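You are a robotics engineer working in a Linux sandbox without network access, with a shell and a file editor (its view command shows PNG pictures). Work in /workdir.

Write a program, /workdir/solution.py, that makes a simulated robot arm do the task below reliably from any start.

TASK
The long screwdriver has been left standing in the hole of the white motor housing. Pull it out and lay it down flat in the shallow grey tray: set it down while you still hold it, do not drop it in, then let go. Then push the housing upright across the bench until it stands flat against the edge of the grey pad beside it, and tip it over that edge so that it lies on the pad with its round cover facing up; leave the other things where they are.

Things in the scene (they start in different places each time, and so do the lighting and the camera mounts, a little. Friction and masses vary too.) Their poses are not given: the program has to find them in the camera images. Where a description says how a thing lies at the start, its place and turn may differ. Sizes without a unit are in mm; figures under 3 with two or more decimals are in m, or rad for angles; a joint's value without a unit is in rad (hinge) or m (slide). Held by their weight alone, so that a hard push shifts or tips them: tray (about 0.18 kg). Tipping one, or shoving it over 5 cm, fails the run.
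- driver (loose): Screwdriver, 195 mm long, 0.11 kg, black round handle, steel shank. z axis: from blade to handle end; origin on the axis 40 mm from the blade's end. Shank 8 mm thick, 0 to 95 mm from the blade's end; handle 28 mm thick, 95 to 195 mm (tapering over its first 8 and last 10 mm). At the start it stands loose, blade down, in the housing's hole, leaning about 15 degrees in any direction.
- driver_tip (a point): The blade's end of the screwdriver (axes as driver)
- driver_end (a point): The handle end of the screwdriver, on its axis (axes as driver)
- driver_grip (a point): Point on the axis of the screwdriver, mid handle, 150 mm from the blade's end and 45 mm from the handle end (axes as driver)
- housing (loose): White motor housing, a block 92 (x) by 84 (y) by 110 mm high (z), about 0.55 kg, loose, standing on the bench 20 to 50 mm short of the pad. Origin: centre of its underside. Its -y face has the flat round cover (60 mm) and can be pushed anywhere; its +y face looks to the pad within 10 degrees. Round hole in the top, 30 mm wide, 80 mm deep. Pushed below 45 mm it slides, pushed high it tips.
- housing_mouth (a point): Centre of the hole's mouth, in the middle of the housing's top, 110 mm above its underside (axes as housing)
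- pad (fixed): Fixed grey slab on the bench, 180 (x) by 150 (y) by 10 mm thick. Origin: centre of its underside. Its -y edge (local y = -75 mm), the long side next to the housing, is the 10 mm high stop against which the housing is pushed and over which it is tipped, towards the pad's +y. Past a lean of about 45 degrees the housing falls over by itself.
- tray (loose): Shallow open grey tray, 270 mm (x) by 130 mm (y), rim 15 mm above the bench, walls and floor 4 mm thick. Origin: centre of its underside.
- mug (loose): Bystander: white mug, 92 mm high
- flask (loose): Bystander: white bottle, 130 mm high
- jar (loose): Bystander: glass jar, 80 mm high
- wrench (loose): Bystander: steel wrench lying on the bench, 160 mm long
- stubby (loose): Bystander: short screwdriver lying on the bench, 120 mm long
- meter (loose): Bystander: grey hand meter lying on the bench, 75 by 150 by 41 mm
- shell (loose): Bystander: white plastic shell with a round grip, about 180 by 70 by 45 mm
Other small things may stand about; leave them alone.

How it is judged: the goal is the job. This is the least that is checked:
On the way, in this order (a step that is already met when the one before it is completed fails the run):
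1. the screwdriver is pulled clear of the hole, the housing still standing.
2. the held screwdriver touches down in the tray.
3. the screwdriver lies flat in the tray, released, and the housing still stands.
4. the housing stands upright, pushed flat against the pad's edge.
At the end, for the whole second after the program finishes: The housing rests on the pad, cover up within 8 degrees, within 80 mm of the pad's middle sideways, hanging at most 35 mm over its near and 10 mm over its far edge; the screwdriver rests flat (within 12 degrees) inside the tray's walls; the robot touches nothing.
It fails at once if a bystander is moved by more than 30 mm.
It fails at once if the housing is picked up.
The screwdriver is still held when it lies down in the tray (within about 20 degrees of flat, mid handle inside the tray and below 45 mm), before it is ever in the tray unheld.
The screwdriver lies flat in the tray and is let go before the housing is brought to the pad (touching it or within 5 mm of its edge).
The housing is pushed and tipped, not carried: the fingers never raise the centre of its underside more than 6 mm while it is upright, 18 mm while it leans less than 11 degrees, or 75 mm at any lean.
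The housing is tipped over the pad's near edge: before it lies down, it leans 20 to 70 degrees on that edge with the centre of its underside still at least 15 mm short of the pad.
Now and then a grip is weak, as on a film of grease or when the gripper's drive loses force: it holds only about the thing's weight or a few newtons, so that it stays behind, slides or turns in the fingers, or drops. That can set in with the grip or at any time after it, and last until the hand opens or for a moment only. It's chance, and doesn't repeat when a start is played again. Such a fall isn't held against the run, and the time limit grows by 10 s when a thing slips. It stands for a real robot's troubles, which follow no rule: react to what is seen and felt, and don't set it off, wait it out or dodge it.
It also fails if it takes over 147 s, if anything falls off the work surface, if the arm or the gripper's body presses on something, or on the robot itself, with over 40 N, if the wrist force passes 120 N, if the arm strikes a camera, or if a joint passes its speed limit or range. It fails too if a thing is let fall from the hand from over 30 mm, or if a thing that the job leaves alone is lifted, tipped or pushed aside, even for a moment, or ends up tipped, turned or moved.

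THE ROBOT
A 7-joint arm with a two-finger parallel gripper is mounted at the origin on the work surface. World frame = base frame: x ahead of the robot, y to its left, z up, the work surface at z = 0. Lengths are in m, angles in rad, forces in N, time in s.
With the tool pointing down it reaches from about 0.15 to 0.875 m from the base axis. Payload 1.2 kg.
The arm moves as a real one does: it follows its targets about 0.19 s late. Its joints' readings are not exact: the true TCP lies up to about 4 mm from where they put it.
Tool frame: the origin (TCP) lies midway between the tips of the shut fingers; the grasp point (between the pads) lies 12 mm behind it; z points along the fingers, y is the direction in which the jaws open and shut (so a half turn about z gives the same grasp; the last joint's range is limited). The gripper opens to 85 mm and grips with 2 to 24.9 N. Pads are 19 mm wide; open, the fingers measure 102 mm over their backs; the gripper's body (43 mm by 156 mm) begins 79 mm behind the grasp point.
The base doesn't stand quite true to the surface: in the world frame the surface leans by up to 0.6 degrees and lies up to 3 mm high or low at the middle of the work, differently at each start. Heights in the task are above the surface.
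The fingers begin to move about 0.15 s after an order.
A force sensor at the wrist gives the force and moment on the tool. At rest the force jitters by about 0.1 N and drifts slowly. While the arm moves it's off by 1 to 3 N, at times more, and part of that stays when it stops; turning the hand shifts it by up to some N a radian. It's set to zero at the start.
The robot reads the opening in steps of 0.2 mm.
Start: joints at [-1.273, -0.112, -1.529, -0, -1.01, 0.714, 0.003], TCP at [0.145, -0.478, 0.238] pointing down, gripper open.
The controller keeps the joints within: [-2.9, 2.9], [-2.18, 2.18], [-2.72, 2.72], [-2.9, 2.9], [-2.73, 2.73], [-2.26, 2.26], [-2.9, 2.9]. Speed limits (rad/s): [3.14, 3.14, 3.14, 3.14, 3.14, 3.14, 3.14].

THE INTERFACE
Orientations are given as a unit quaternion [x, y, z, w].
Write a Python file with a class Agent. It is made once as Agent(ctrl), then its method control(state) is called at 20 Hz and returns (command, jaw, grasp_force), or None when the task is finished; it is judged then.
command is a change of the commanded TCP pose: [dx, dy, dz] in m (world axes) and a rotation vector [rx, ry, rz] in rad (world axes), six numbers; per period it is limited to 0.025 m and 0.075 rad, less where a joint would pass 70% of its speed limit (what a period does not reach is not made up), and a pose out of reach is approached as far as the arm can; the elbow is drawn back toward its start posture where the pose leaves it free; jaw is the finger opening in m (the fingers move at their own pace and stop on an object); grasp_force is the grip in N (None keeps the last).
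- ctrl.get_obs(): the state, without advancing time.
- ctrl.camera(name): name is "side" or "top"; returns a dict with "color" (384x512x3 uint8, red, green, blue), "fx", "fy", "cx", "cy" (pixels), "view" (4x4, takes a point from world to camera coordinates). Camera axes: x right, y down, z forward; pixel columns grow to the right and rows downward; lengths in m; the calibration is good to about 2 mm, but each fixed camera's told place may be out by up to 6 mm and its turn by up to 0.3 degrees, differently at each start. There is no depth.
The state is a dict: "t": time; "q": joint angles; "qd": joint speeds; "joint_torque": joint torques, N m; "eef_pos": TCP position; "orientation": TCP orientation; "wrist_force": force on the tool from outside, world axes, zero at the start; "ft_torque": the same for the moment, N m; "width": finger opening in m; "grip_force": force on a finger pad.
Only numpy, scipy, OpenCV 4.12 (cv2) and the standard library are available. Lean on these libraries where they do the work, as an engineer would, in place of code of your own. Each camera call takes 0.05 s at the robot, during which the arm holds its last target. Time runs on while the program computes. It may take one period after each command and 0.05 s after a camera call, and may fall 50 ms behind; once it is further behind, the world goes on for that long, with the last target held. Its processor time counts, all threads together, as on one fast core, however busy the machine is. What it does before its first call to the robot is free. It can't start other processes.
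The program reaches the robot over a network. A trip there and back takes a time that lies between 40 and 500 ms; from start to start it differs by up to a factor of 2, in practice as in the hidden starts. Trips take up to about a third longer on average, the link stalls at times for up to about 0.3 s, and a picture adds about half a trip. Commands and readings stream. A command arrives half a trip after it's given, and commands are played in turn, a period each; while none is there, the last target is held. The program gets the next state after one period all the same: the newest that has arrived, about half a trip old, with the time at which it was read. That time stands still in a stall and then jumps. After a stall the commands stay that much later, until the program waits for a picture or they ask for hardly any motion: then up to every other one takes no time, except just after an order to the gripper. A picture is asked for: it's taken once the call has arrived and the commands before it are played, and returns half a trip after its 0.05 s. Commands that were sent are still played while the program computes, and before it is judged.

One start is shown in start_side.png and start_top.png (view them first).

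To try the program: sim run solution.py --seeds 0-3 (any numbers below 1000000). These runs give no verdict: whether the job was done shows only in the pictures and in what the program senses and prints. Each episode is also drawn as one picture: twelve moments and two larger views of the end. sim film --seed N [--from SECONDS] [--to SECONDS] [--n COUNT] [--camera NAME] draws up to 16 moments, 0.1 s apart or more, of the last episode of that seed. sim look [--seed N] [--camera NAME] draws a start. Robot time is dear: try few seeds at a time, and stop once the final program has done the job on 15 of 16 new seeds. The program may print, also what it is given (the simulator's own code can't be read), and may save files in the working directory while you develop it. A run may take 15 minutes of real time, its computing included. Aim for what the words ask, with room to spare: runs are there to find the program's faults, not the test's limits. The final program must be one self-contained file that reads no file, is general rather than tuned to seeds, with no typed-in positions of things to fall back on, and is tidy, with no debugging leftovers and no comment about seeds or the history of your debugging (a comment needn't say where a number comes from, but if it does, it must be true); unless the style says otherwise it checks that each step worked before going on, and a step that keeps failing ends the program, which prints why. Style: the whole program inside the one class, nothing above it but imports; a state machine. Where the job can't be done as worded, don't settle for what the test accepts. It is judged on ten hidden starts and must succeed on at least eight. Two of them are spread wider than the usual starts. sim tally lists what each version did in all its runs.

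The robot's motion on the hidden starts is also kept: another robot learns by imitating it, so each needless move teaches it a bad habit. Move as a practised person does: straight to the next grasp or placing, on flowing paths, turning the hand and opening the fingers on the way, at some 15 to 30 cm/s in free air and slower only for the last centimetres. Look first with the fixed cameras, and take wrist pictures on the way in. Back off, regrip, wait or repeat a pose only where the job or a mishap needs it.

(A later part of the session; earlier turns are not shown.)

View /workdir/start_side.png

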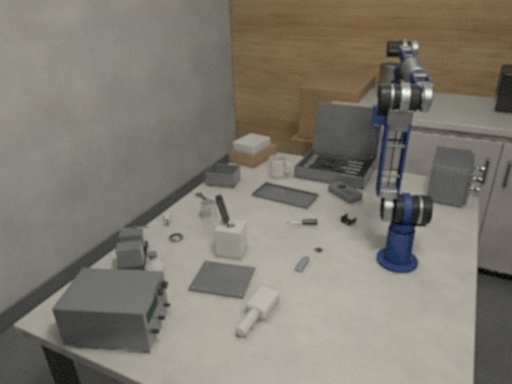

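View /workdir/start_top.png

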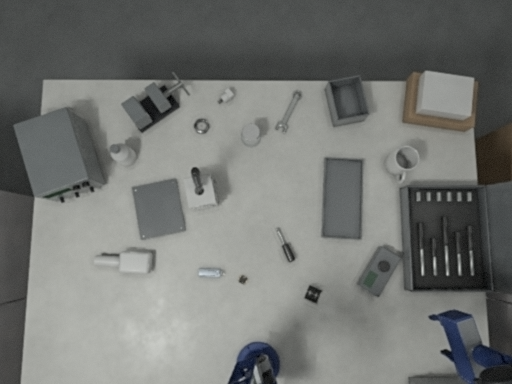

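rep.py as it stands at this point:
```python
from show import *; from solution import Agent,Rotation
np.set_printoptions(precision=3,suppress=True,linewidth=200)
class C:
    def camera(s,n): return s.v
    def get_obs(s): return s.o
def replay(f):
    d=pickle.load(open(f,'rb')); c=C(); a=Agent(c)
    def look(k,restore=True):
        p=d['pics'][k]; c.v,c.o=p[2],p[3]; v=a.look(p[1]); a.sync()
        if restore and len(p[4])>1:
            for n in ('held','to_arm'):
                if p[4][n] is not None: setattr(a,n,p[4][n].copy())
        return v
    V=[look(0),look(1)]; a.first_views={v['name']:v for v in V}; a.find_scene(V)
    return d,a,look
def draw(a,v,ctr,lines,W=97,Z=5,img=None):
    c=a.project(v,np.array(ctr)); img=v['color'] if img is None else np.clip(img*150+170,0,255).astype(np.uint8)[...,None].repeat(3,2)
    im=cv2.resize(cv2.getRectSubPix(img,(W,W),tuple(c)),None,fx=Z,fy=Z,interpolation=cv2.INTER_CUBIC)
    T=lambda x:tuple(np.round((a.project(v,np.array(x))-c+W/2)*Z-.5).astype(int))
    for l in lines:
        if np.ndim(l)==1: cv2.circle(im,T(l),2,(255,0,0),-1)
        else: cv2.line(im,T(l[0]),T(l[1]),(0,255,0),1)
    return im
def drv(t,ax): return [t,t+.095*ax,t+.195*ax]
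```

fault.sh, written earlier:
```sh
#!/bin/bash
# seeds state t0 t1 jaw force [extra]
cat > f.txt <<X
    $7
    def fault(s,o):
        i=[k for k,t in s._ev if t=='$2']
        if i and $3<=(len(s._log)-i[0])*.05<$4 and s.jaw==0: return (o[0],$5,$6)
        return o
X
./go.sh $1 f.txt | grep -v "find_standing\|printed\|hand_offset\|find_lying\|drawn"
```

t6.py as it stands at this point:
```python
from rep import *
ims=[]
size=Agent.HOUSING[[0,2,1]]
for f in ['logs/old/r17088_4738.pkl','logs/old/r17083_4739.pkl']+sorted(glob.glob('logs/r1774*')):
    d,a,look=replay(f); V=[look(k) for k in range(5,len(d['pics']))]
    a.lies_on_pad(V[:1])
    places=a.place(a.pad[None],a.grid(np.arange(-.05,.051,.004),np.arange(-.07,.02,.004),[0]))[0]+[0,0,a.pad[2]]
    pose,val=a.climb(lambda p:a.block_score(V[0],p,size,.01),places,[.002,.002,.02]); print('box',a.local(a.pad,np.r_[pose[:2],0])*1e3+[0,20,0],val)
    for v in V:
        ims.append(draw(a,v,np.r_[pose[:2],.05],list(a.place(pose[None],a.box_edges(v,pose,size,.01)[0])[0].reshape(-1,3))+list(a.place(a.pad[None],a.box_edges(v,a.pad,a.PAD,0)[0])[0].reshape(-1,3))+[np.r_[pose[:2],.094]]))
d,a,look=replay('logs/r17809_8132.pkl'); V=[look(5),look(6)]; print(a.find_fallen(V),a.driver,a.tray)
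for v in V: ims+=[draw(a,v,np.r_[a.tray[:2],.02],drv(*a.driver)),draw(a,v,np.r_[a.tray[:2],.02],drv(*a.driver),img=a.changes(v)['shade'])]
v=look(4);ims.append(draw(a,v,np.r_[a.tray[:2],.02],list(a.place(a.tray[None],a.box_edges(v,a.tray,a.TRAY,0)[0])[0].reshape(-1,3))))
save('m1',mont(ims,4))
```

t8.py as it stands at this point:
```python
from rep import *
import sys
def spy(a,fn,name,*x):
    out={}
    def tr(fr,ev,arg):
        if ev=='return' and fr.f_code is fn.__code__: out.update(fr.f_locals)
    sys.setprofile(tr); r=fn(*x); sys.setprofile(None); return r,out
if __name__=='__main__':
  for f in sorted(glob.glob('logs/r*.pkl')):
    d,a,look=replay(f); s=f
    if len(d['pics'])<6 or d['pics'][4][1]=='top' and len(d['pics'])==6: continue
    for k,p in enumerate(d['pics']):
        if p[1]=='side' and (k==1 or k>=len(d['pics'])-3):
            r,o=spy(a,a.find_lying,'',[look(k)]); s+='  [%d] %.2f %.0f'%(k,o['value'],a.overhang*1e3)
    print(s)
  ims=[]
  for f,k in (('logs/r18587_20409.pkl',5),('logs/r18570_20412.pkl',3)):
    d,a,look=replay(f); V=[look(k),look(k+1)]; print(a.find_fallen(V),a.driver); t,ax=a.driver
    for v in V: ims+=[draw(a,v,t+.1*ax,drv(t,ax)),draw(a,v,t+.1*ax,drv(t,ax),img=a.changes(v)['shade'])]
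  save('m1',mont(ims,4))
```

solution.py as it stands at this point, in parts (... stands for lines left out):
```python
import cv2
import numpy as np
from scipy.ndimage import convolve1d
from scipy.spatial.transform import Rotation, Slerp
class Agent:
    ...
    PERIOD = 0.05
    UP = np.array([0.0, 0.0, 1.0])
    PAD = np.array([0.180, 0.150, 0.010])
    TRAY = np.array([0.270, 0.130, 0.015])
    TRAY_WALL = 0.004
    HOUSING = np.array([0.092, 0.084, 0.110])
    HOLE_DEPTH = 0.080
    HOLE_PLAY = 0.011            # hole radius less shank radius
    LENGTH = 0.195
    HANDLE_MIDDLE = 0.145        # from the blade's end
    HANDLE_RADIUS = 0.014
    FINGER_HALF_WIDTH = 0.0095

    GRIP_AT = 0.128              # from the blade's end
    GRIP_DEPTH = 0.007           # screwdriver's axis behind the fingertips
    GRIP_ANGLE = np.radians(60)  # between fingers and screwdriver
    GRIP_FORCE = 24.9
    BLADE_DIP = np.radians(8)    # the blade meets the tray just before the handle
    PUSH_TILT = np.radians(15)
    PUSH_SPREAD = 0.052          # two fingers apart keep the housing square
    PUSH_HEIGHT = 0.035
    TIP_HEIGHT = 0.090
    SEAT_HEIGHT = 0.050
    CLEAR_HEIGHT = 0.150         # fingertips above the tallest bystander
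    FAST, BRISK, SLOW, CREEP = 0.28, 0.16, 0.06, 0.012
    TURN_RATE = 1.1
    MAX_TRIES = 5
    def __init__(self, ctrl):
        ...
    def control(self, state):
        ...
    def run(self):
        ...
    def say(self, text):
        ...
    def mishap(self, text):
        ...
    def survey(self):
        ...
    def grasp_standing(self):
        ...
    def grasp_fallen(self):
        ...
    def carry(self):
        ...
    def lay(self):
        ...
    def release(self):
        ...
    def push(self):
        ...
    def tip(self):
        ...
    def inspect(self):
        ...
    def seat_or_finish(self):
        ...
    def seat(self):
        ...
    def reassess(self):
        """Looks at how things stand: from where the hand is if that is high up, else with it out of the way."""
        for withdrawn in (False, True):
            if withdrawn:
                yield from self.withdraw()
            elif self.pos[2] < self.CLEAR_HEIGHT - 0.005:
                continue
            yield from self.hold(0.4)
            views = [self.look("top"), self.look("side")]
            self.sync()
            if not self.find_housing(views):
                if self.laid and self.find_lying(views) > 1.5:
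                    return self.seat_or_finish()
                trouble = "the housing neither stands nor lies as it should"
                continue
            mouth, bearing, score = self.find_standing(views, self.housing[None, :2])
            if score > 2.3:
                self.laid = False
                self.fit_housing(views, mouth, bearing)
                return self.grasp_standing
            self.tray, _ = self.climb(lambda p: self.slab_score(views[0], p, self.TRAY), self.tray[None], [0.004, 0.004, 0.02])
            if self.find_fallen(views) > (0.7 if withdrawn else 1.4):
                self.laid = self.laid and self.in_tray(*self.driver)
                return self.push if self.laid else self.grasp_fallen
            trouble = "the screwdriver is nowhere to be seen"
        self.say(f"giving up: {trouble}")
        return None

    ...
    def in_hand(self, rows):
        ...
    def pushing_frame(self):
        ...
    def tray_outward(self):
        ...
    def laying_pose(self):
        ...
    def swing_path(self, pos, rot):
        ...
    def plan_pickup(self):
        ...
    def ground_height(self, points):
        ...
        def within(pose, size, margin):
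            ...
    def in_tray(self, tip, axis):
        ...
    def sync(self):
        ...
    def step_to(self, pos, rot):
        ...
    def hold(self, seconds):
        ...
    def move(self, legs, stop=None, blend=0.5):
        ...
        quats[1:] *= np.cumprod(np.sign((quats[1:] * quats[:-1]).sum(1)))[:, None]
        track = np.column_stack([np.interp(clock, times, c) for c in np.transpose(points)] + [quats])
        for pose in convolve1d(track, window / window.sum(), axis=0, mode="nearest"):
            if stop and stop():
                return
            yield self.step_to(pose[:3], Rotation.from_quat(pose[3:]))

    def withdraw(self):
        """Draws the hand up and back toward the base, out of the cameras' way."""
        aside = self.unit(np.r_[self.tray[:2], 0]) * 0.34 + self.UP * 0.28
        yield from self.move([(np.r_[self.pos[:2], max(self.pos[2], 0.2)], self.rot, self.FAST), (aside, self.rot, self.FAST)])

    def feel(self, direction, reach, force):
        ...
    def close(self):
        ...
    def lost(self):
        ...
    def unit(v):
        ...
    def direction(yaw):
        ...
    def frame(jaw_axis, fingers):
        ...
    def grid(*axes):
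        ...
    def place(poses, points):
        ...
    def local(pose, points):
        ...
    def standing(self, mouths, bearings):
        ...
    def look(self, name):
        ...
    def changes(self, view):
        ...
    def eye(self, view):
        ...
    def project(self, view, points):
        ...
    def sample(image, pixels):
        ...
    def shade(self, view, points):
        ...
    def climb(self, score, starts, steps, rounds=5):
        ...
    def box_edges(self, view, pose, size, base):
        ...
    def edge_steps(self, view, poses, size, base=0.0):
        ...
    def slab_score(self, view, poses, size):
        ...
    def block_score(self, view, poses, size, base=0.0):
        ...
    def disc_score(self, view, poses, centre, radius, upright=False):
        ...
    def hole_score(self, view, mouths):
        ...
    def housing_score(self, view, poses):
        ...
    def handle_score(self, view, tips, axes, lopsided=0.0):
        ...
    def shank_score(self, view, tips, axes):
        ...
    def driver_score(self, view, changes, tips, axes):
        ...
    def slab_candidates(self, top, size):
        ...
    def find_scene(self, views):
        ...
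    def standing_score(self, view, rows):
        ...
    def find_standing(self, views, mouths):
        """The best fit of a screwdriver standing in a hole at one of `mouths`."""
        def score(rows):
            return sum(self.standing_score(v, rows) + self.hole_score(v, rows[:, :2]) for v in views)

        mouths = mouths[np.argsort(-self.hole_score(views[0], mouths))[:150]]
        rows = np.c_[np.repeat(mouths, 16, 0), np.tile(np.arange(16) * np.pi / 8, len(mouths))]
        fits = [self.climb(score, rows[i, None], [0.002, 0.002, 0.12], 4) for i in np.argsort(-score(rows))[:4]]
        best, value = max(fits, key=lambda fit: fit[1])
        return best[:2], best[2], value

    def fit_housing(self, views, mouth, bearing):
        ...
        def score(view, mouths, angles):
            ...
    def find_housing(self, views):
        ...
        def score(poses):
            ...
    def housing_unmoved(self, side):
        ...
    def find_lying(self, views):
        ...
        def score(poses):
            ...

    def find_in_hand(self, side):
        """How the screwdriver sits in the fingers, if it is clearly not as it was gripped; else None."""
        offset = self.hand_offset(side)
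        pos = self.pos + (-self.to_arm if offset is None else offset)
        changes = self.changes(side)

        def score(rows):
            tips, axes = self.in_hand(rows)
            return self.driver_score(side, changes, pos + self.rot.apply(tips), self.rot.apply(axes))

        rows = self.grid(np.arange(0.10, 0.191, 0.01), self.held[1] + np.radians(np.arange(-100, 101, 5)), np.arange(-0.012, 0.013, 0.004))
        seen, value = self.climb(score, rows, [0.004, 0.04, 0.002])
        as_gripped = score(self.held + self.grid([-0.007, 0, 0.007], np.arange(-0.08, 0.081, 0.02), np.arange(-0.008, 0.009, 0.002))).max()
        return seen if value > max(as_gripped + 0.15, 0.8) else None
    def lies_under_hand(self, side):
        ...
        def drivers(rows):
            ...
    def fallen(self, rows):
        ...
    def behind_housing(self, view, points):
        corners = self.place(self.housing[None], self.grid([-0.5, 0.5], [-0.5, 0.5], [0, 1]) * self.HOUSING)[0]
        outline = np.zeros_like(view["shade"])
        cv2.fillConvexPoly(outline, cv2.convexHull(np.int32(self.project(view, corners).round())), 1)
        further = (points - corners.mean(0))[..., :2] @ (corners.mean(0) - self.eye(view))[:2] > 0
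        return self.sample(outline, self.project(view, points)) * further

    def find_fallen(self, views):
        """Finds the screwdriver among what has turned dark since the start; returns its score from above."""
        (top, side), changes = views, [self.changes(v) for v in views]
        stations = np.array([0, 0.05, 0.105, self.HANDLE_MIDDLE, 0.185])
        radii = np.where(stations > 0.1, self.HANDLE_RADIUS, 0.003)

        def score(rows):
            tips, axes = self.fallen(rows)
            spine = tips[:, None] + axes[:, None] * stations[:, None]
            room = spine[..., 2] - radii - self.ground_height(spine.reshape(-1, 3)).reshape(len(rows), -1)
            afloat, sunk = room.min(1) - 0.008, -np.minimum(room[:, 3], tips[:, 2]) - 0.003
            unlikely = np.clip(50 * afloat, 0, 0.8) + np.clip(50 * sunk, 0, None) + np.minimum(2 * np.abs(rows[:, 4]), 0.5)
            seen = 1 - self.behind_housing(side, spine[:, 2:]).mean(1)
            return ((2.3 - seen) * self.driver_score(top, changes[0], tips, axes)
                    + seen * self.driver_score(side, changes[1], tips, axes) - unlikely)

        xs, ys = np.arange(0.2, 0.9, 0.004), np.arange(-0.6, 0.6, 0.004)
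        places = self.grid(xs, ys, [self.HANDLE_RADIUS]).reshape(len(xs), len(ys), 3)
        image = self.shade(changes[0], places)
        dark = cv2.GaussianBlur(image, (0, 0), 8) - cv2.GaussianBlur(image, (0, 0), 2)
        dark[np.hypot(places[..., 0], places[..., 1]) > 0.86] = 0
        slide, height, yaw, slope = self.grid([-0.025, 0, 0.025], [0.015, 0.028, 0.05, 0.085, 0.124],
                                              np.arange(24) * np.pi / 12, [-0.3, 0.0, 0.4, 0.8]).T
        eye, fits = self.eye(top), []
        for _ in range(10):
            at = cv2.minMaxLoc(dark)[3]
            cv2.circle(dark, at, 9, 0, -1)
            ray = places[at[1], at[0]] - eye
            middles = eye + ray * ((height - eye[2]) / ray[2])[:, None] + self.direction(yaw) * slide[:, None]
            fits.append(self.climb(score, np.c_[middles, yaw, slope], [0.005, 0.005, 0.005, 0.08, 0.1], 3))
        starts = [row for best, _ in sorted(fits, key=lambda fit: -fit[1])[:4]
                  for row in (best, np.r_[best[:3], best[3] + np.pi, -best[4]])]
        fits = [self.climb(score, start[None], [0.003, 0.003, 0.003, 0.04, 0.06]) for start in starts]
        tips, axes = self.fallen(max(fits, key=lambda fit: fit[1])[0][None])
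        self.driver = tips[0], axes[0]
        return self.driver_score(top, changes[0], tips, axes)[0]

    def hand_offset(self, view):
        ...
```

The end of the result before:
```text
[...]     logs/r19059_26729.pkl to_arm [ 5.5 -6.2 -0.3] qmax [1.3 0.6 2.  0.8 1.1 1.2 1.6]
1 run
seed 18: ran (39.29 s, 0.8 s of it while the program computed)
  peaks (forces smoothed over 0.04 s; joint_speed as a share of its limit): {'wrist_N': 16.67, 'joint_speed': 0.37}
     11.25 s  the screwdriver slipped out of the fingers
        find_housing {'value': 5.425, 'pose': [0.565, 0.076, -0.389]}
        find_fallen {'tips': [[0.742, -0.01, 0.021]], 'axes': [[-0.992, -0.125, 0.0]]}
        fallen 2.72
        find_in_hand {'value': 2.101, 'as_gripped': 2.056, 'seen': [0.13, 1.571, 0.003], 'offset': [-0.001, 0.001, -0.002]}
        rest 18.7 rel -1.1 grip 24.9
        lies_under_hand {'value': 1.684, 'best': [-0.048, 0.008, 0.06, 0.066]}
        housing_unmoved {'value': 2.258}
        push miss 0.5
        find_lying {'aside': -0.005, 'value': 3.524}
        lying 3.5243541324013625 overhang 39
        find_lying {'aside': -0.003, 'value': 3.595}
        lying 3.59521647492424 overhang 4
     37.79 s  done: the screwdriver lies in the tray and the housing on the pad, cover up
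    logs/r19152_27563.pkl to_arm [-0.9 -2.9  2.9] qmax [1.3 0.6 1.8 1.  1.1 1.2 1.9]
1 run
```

```bash
cd /workdir; python3 -c "
from rep import *
ims=[]
d,a,look=replay('logs/r17809_8132.pkl')
for k in (7,9,11):
    V=[look(k),look(k+1)]; a.find_fallen(V); t,ax=a.driver
    print([a.driver_score(v,a.changes(v),t[None],ax[None]) for v in V])
    for v in V: ims+=[draw(a,v,t+.1*ax,drv(t,ax),W=161,Z=3),draw(a,v,t+.1*ax,drv(t,ax),img=a.changes(v)['shade'],W=161,Z=3)]
save('m1',mont(ims,4))
"
```

View /workdir/pics/m1.png

```text
[array([1.311]), array([1.369])]
[array([2.252]), array([-0.083])]
[array([2.27]), array([0.019])]
```

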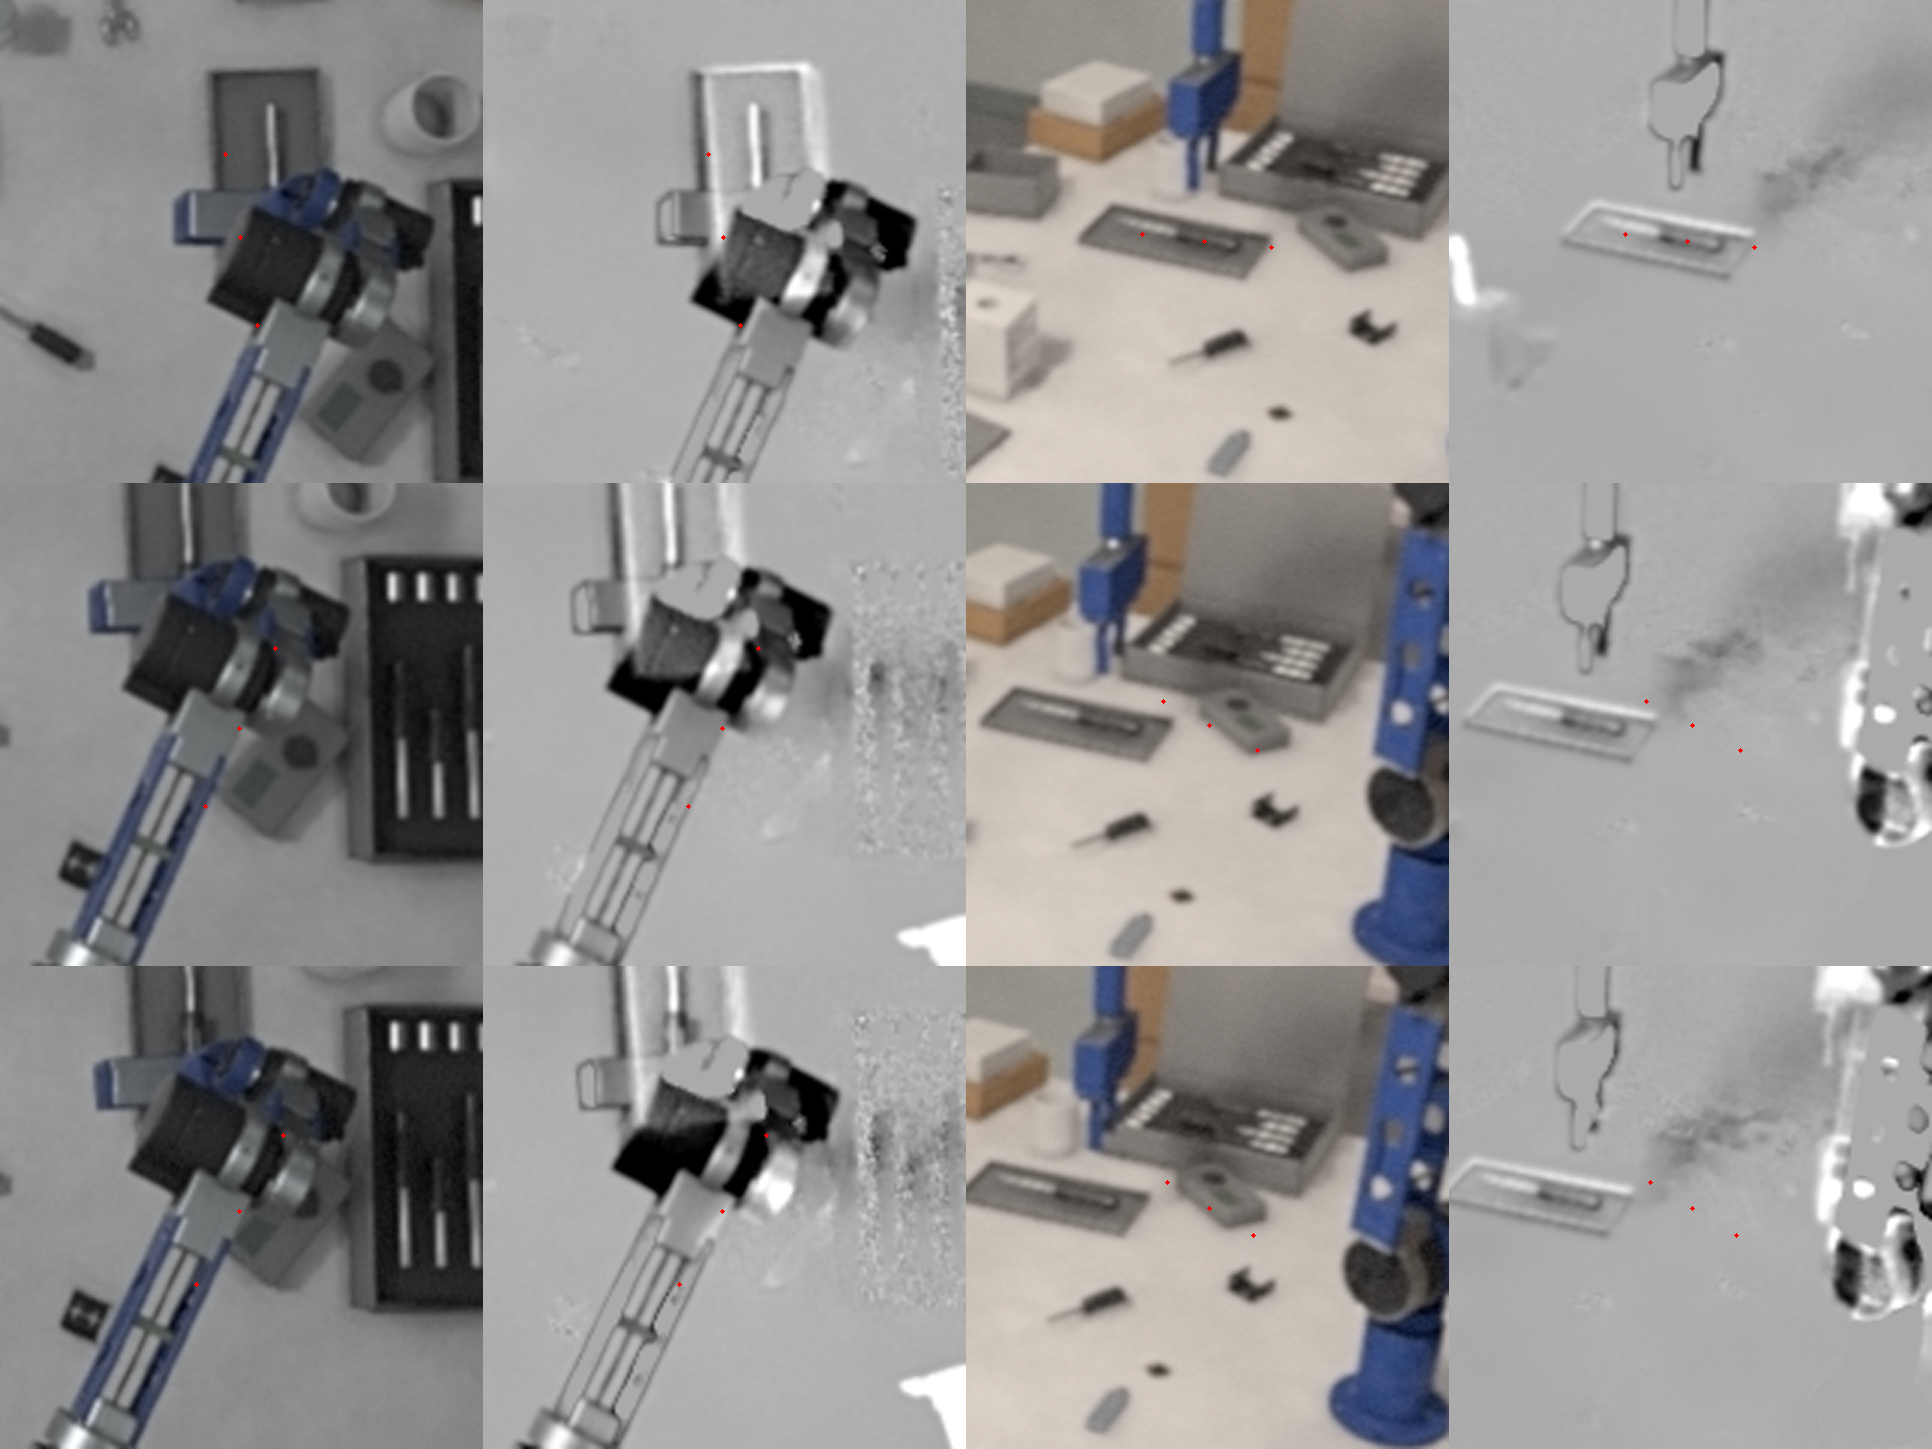

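```bash
cd /workdir; python3 - <<'E'
s=open('solution.py').read()
def rep(a,b,n=1):
    global s
    assert s.count(a)==n,(a,s.count(a)); s=s.replace(a,b)
def between(a,b,new):
    global s
    i=s.index(a); j=s.index(b,i); s=s[:i]+new+s[j:]
rep("    FINGER_HALF_WIDTH = 0.0095\n","""    FINGER_HALF_WIDTH = 0.0095
    # Axis of each joint but the last, and the length from it to the next (at the end, to the palm).
    LINKS = [((0, 0, 1), 0.207), ((0, 1, 0), 0.367), ((0, -1, 0), 0.229),
             ((0, 0, 1), 0.229), ((0, -1, 0), 0.134), ((0, 1, 0), 0.2)]
""")
rep('''    def find_fallen(self''','''    def arm_cover(self, view):
        """A picture that is 1 wherever the arm may hide the bench."""
        cover, joint, rot = np.zeros_like(view["shade"]), np.zeros(3), Rotation.identity()
        for (axis, length), angle in zip(self.LINKS, self.obs["q"]):
            rot = rot * Rotation.from_rotvec(np.multiply(axis, angle))
            for _ in range(8):
                joint = joint + rot.apply(self.UP * length / 8)
                radius = 0.085 * view["fx"] / np.linalg.norm(joint - self.eye(view))
                cv2.circle(cover, np.int32(self.project(view, joint)).tolist(), int(radius), 1, -1)
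        return cover

    def find_fallen(self''')
rep("""        stations = np.array([0, 0.05,""","""        clear = 1 - self.arm_cover(top)
        stations = np.array([0, 0.05,""")
rep("""            return ((2.3 - seen) * self.driver_score(top, changes[0], tips, axes)
                    + seen * self.driver_score(side, changes[1], tips, axes) - unlikely)
""","""            return (2.3 - seen) * from_above(tips, axes) + seen * self.driver_score(side, changes[1], tips, axes) - unlikely
""")
rep("""        def score(rows):
            tips, axes = self.fallen(rows)
""","""        def from_above(tips, axes):
            in_view = self.sample(clear, self.project(top, tips + axes * self.HANDLE_MIDDLE)[:, None])[:, 0]
            return in_view * self.driver_score(top, changes[0], tips, axes)

        def score(rows):
            tips, axes = self.fallen(rows)
""")
rep("        dark[np.hypot(places[..., 0], places[..., 1]) > 0.86] = 0\n","        dark *= self.sample(clear, self.project(top, places)) * (np.hypot(places[..., 0], places[..., 1]) < 0.86)\n")
rep("return self.driver_score(top, changes[0], tips, axes)[0]","return from_above(tips, axes)[0]")
rep('''        for withdrawn in (False, True):
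            if withdrawn:
                yield from self.withdraw()
''','''        for toward, sure in ((None, 1.6), (self.tray, 1.1), (self.pad, 0.8)):
            if toward is not None:
                yield from self.withdraw(toward)
''')
rep("(0.7 if withdrawn else 1.4)","sure")
rep("def withdraw(self):","def withdraw(self, toward):")
rep('''Draws the hand up and back toward the base, out of the cameras' way.''','''Draws the hand up and back to between the base and the thing at `toward`.''')
rep("np.r_[self.tray[:2], 0]) * 0.34","np.r_[toward[:2], 0]) * 0.34")
open('solution.py','w').write(s)
E
python3 -c "
from rep import *
ims=[]
for f,ks in (('logs/r17809_8132.pkl',range(5,17,2)),('logs/r18587_20409.pkl',(3,5)),('logs/r18570_20412.pkl',(3,10)),('logs/r18901_23694.pkl',(3,)),('logs/r19152_27563.pkl',(3,))):
  d,a,look=replay(f)
  for k in ks:
    V=[look(k),look(k+1)]; print(round(a.find_fallen(V),2),a.driver)
    im=V[0]['color'].copy(); im[...,0][a.arm_cover(V[0])>0]//=2
    for x in drv(*a.driver): cv2.circle(im,np.int32(a.project(V[0],x)).tolist(),2,(255,0,0),-1)
    ims.append(im[40:,40:])
save('m1',mont(ims,4))
"; ./fault.sh 16,19 lay 0 .15 .045 20;  ./fault.sh 20,21 carry .95 1.2 .045 20
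```

View /workdir/pics/m1.png

```text
2.08 (array([ 0.665, -0.31 ,  0.006]), array([-0.999, -0.046,  0.   ]))
1.36 (array([ 0.503, -0.242,  0.008]), array([0.997, 0.074, 0.021]))
1.37 (array([ 0.507, -0.24 ,  0.01 ]), array([0.998, 0.062, 0.   ]))
1.44 (array([ 0.506, -0.238,  0.011]), array([0.999, 0.051, 0.   ]))
2.09 (array([ 0.664, -0.312,  0.005]), array([-0.999, -0.032,  0.   ]))
1.37 (array([ 0.508, -0.242,  0.008]), array([0.997, 0.075, 0.021]))
2.85 (array([ 0.589, -0.162,  0.016]), array([-0.845,  0.534,  0.   ]))
2.85 (array([ 0.589, -0.163,  0.014]), array([-0.845,  0.535,  0.   ]))
2.43 (array([ 0.657, -0.068,  0.019]), array([-0.952,  0.305,  0.   ]))
2.61 (array([ 0.676, -0.178,  0.025]), array([-0.998, -0.053,  0.014]))
2.67 (array([0.483, 0.058, 0.017]), array([-0.451, -0.893,  0.   ]))
2.72 (array([ 0.742, -0.01 ,  0.021]), array([-0.992, -0.125,  0.   ]))
seed 16: ran (46.38 s, 0.88 s of it while the program computed)
  peaks (forces smoothed over 0.04 s; joint_speed as a share of its limit): {'wrist_N': 29.24, 'joint_speed': 0.43}
        find_in_hand {'value': 2.071, 'as_gripped': 2.061, 'seen': [0.13, 1.087, 0.003], 'offset': [-0.007, -0.003, -0.0]}
     14.08 s  the screwdriver slipped out of the fingers
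        find_housing {'value': 5.35, 'pose': [0.619, 0.086, 0.038]}
        find_fallen {'tips': [[0.557, -0.128, 0.02]], 'axes': [[-0.974, -0.227, 0.0]]}
        fallen 1.88
        find_in_hand {'value': 2.161, 'as_gripped': 2.12, 'seen': [0.138, 1.474, 0.002], 'offset': [-0.003, -0.002, 0.001]}
        rest 12.1 rel -3.7 grip 28.1
        lies_under_hand {'value': 2.316, 'best': [-0.043, 0.008, -0.101, 0.039]}
        housing_unmoved {'value': 2.683}
        push miss 2.5
        find_lying {'aside': 0.01, 'value': 2.94}
        lying 2.9399871630674115 overhang 35
        find_lying {'aside': 0.011, 'value': 3.044}
        lying 3.0441350267485716 overhang -4
     44.77 s  done: the screwdriver lies in the tray and the housing on the pad, cover up
    logs/r19325_28782.pkl to_arm [ 1.9  1.8 -1.1] qmax [1.3 0.8 2.1 0.8 1.2 1.  1.7]
seed 19: ran (45.89 s, 0.84 s of it while the program computed)
  peaks (forces smoothed over 0.04 s; joint_speed as a share of its limit): {'wrist_N': 22.57, 'joint_speed': 0.41}
        find_in_hand {'value': 1.834, 'as_gripped': 1.826, 'seen': [0.127, 1.061, 0.002], 'offset': [0.004, 0.004, -0.003]}
     13.12 s  the screwdriver slipped out of the fingers
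        find_housing {'value': 5.122, 'pose': [0.628, -0.062, -0.185]}
        find_fallen {'tips': [[0.65, -0.311, 0.021]], 'axes': [[-0.972, 0.236, -0.006]]}
        fallen 2.50
        find_in_hand {'value': 1.756, 'as_gripped': 1.709, 'seen': [0.138, 1.601, -0.006], 'offset': [0.006, 0.004, -0.001]}
        rest 8.8 rel -5.0 grip 25.0
        lies_under_hand {'value': 1.65, 'best': [-0.049, 0.011, 0.068, -0.076]}
        housing_unmoved {'value': 2.361}
        push miss 2.2
        find_lying {'aside': -0.003, 'value': 2.531}
        lying 2.5306468789421177 overhang 40
        find_lying {'aside': -0.002, 'value': 2.508}
        lying 2.508499779831693 overhang 2
     44.33 s  done: the screwdriver lies in the tray and the housing on the pad, cover up
    logs/r19328_28783.pkl to_arm [-3.8 -9.3 -3. ] qmax [1.3 0.9 2.  1.  1.2 1.  1.4]
2 run
seed 20: ran (36.06 s, 0.28 s of it while the program computed)
  peaks (forces smoothed over 0.04 s; joint_speed as a share of its limit): {'wrist_N': 12.14, 'joint_speed': 0.4}
      8.99 s  the screwdriver slipped out of the fingers
        find_housing {'value': 4.313, 'pose': [0.522, -0.021, 0.057]}
        find_in_hand {'value': 1.359, 'as_gripped': 1.339, 'seen': [0.13, 1.06, 0.006], 'offset': [-0.005, -0.003, 0.001]}
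        rest 20.5 rel -0.5 grip 24.9
        lies_under_hand {'value': 1.668, 'best': [-0.051, 0.014, -0.082, -0.055]}
        housing_unmoved {'value': 2.533}
        push miss 3.2
        find_lying {'aside': 0.007, 'value': 3.012}
        lying 3.0116236608191875 overhang 30
        find_lying {'aside': 0.007, 'value': 3.14}
        lying 3.1396065326050424 overhang -7
     34.58 s  done: the screwdriver lies in the tray and the housing on the pad, cover up
    logs/r19407_30902.pkl to_arm [-0.   1.9  3.7] qmax [1.3 0.5 2.1 1.  1.1 1.1 1.5]
seed 21: ran (39.07 s, 0.28 s of it while the program computed)
  peaks (forces smoothed over 0.04 s; joint_speed as a share of its limit): {'wrist_N': 14.7, 'joint_speed': 0.44}
      9.94 s  the screwdriver slipped out of the fingers
        find_housing {'value': 3.413, 'pose': [0.568, -0.009, 0.307]}
        find_in_hand {'value': 1.366, 'as_gripped': 1.328, 'seen': [0.126, 1.004, -0.001], 'offset': [0.01, 0.008, -0.005]}
        rest 16.3 rel -2.2 grip 24.8
        lies_under_hand {'value': 1.591, 'best': [-0.046, 0.016, -0.073, 0.055]}
        housing_unmoved {'value': 2.267}
        push miss -0.2
        find_lying {'aside': -0.001, 'value': 3.073}
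        lying 3.0727100215659933 overhang 32
        find_lying {'aside': -0.001, 'value': 3.546}
        lying 3.5464027928797615 overhang -4
     37.51 s  done: the screwdriver lies in the tray and the housing on the pad, cover up
    logs/r19413_30904.pkl to_arm [-3.9 -6.6  1.2] qmax [1.3 0.7 1.9 1.  1.1 1.2 1.4]
2 run
```

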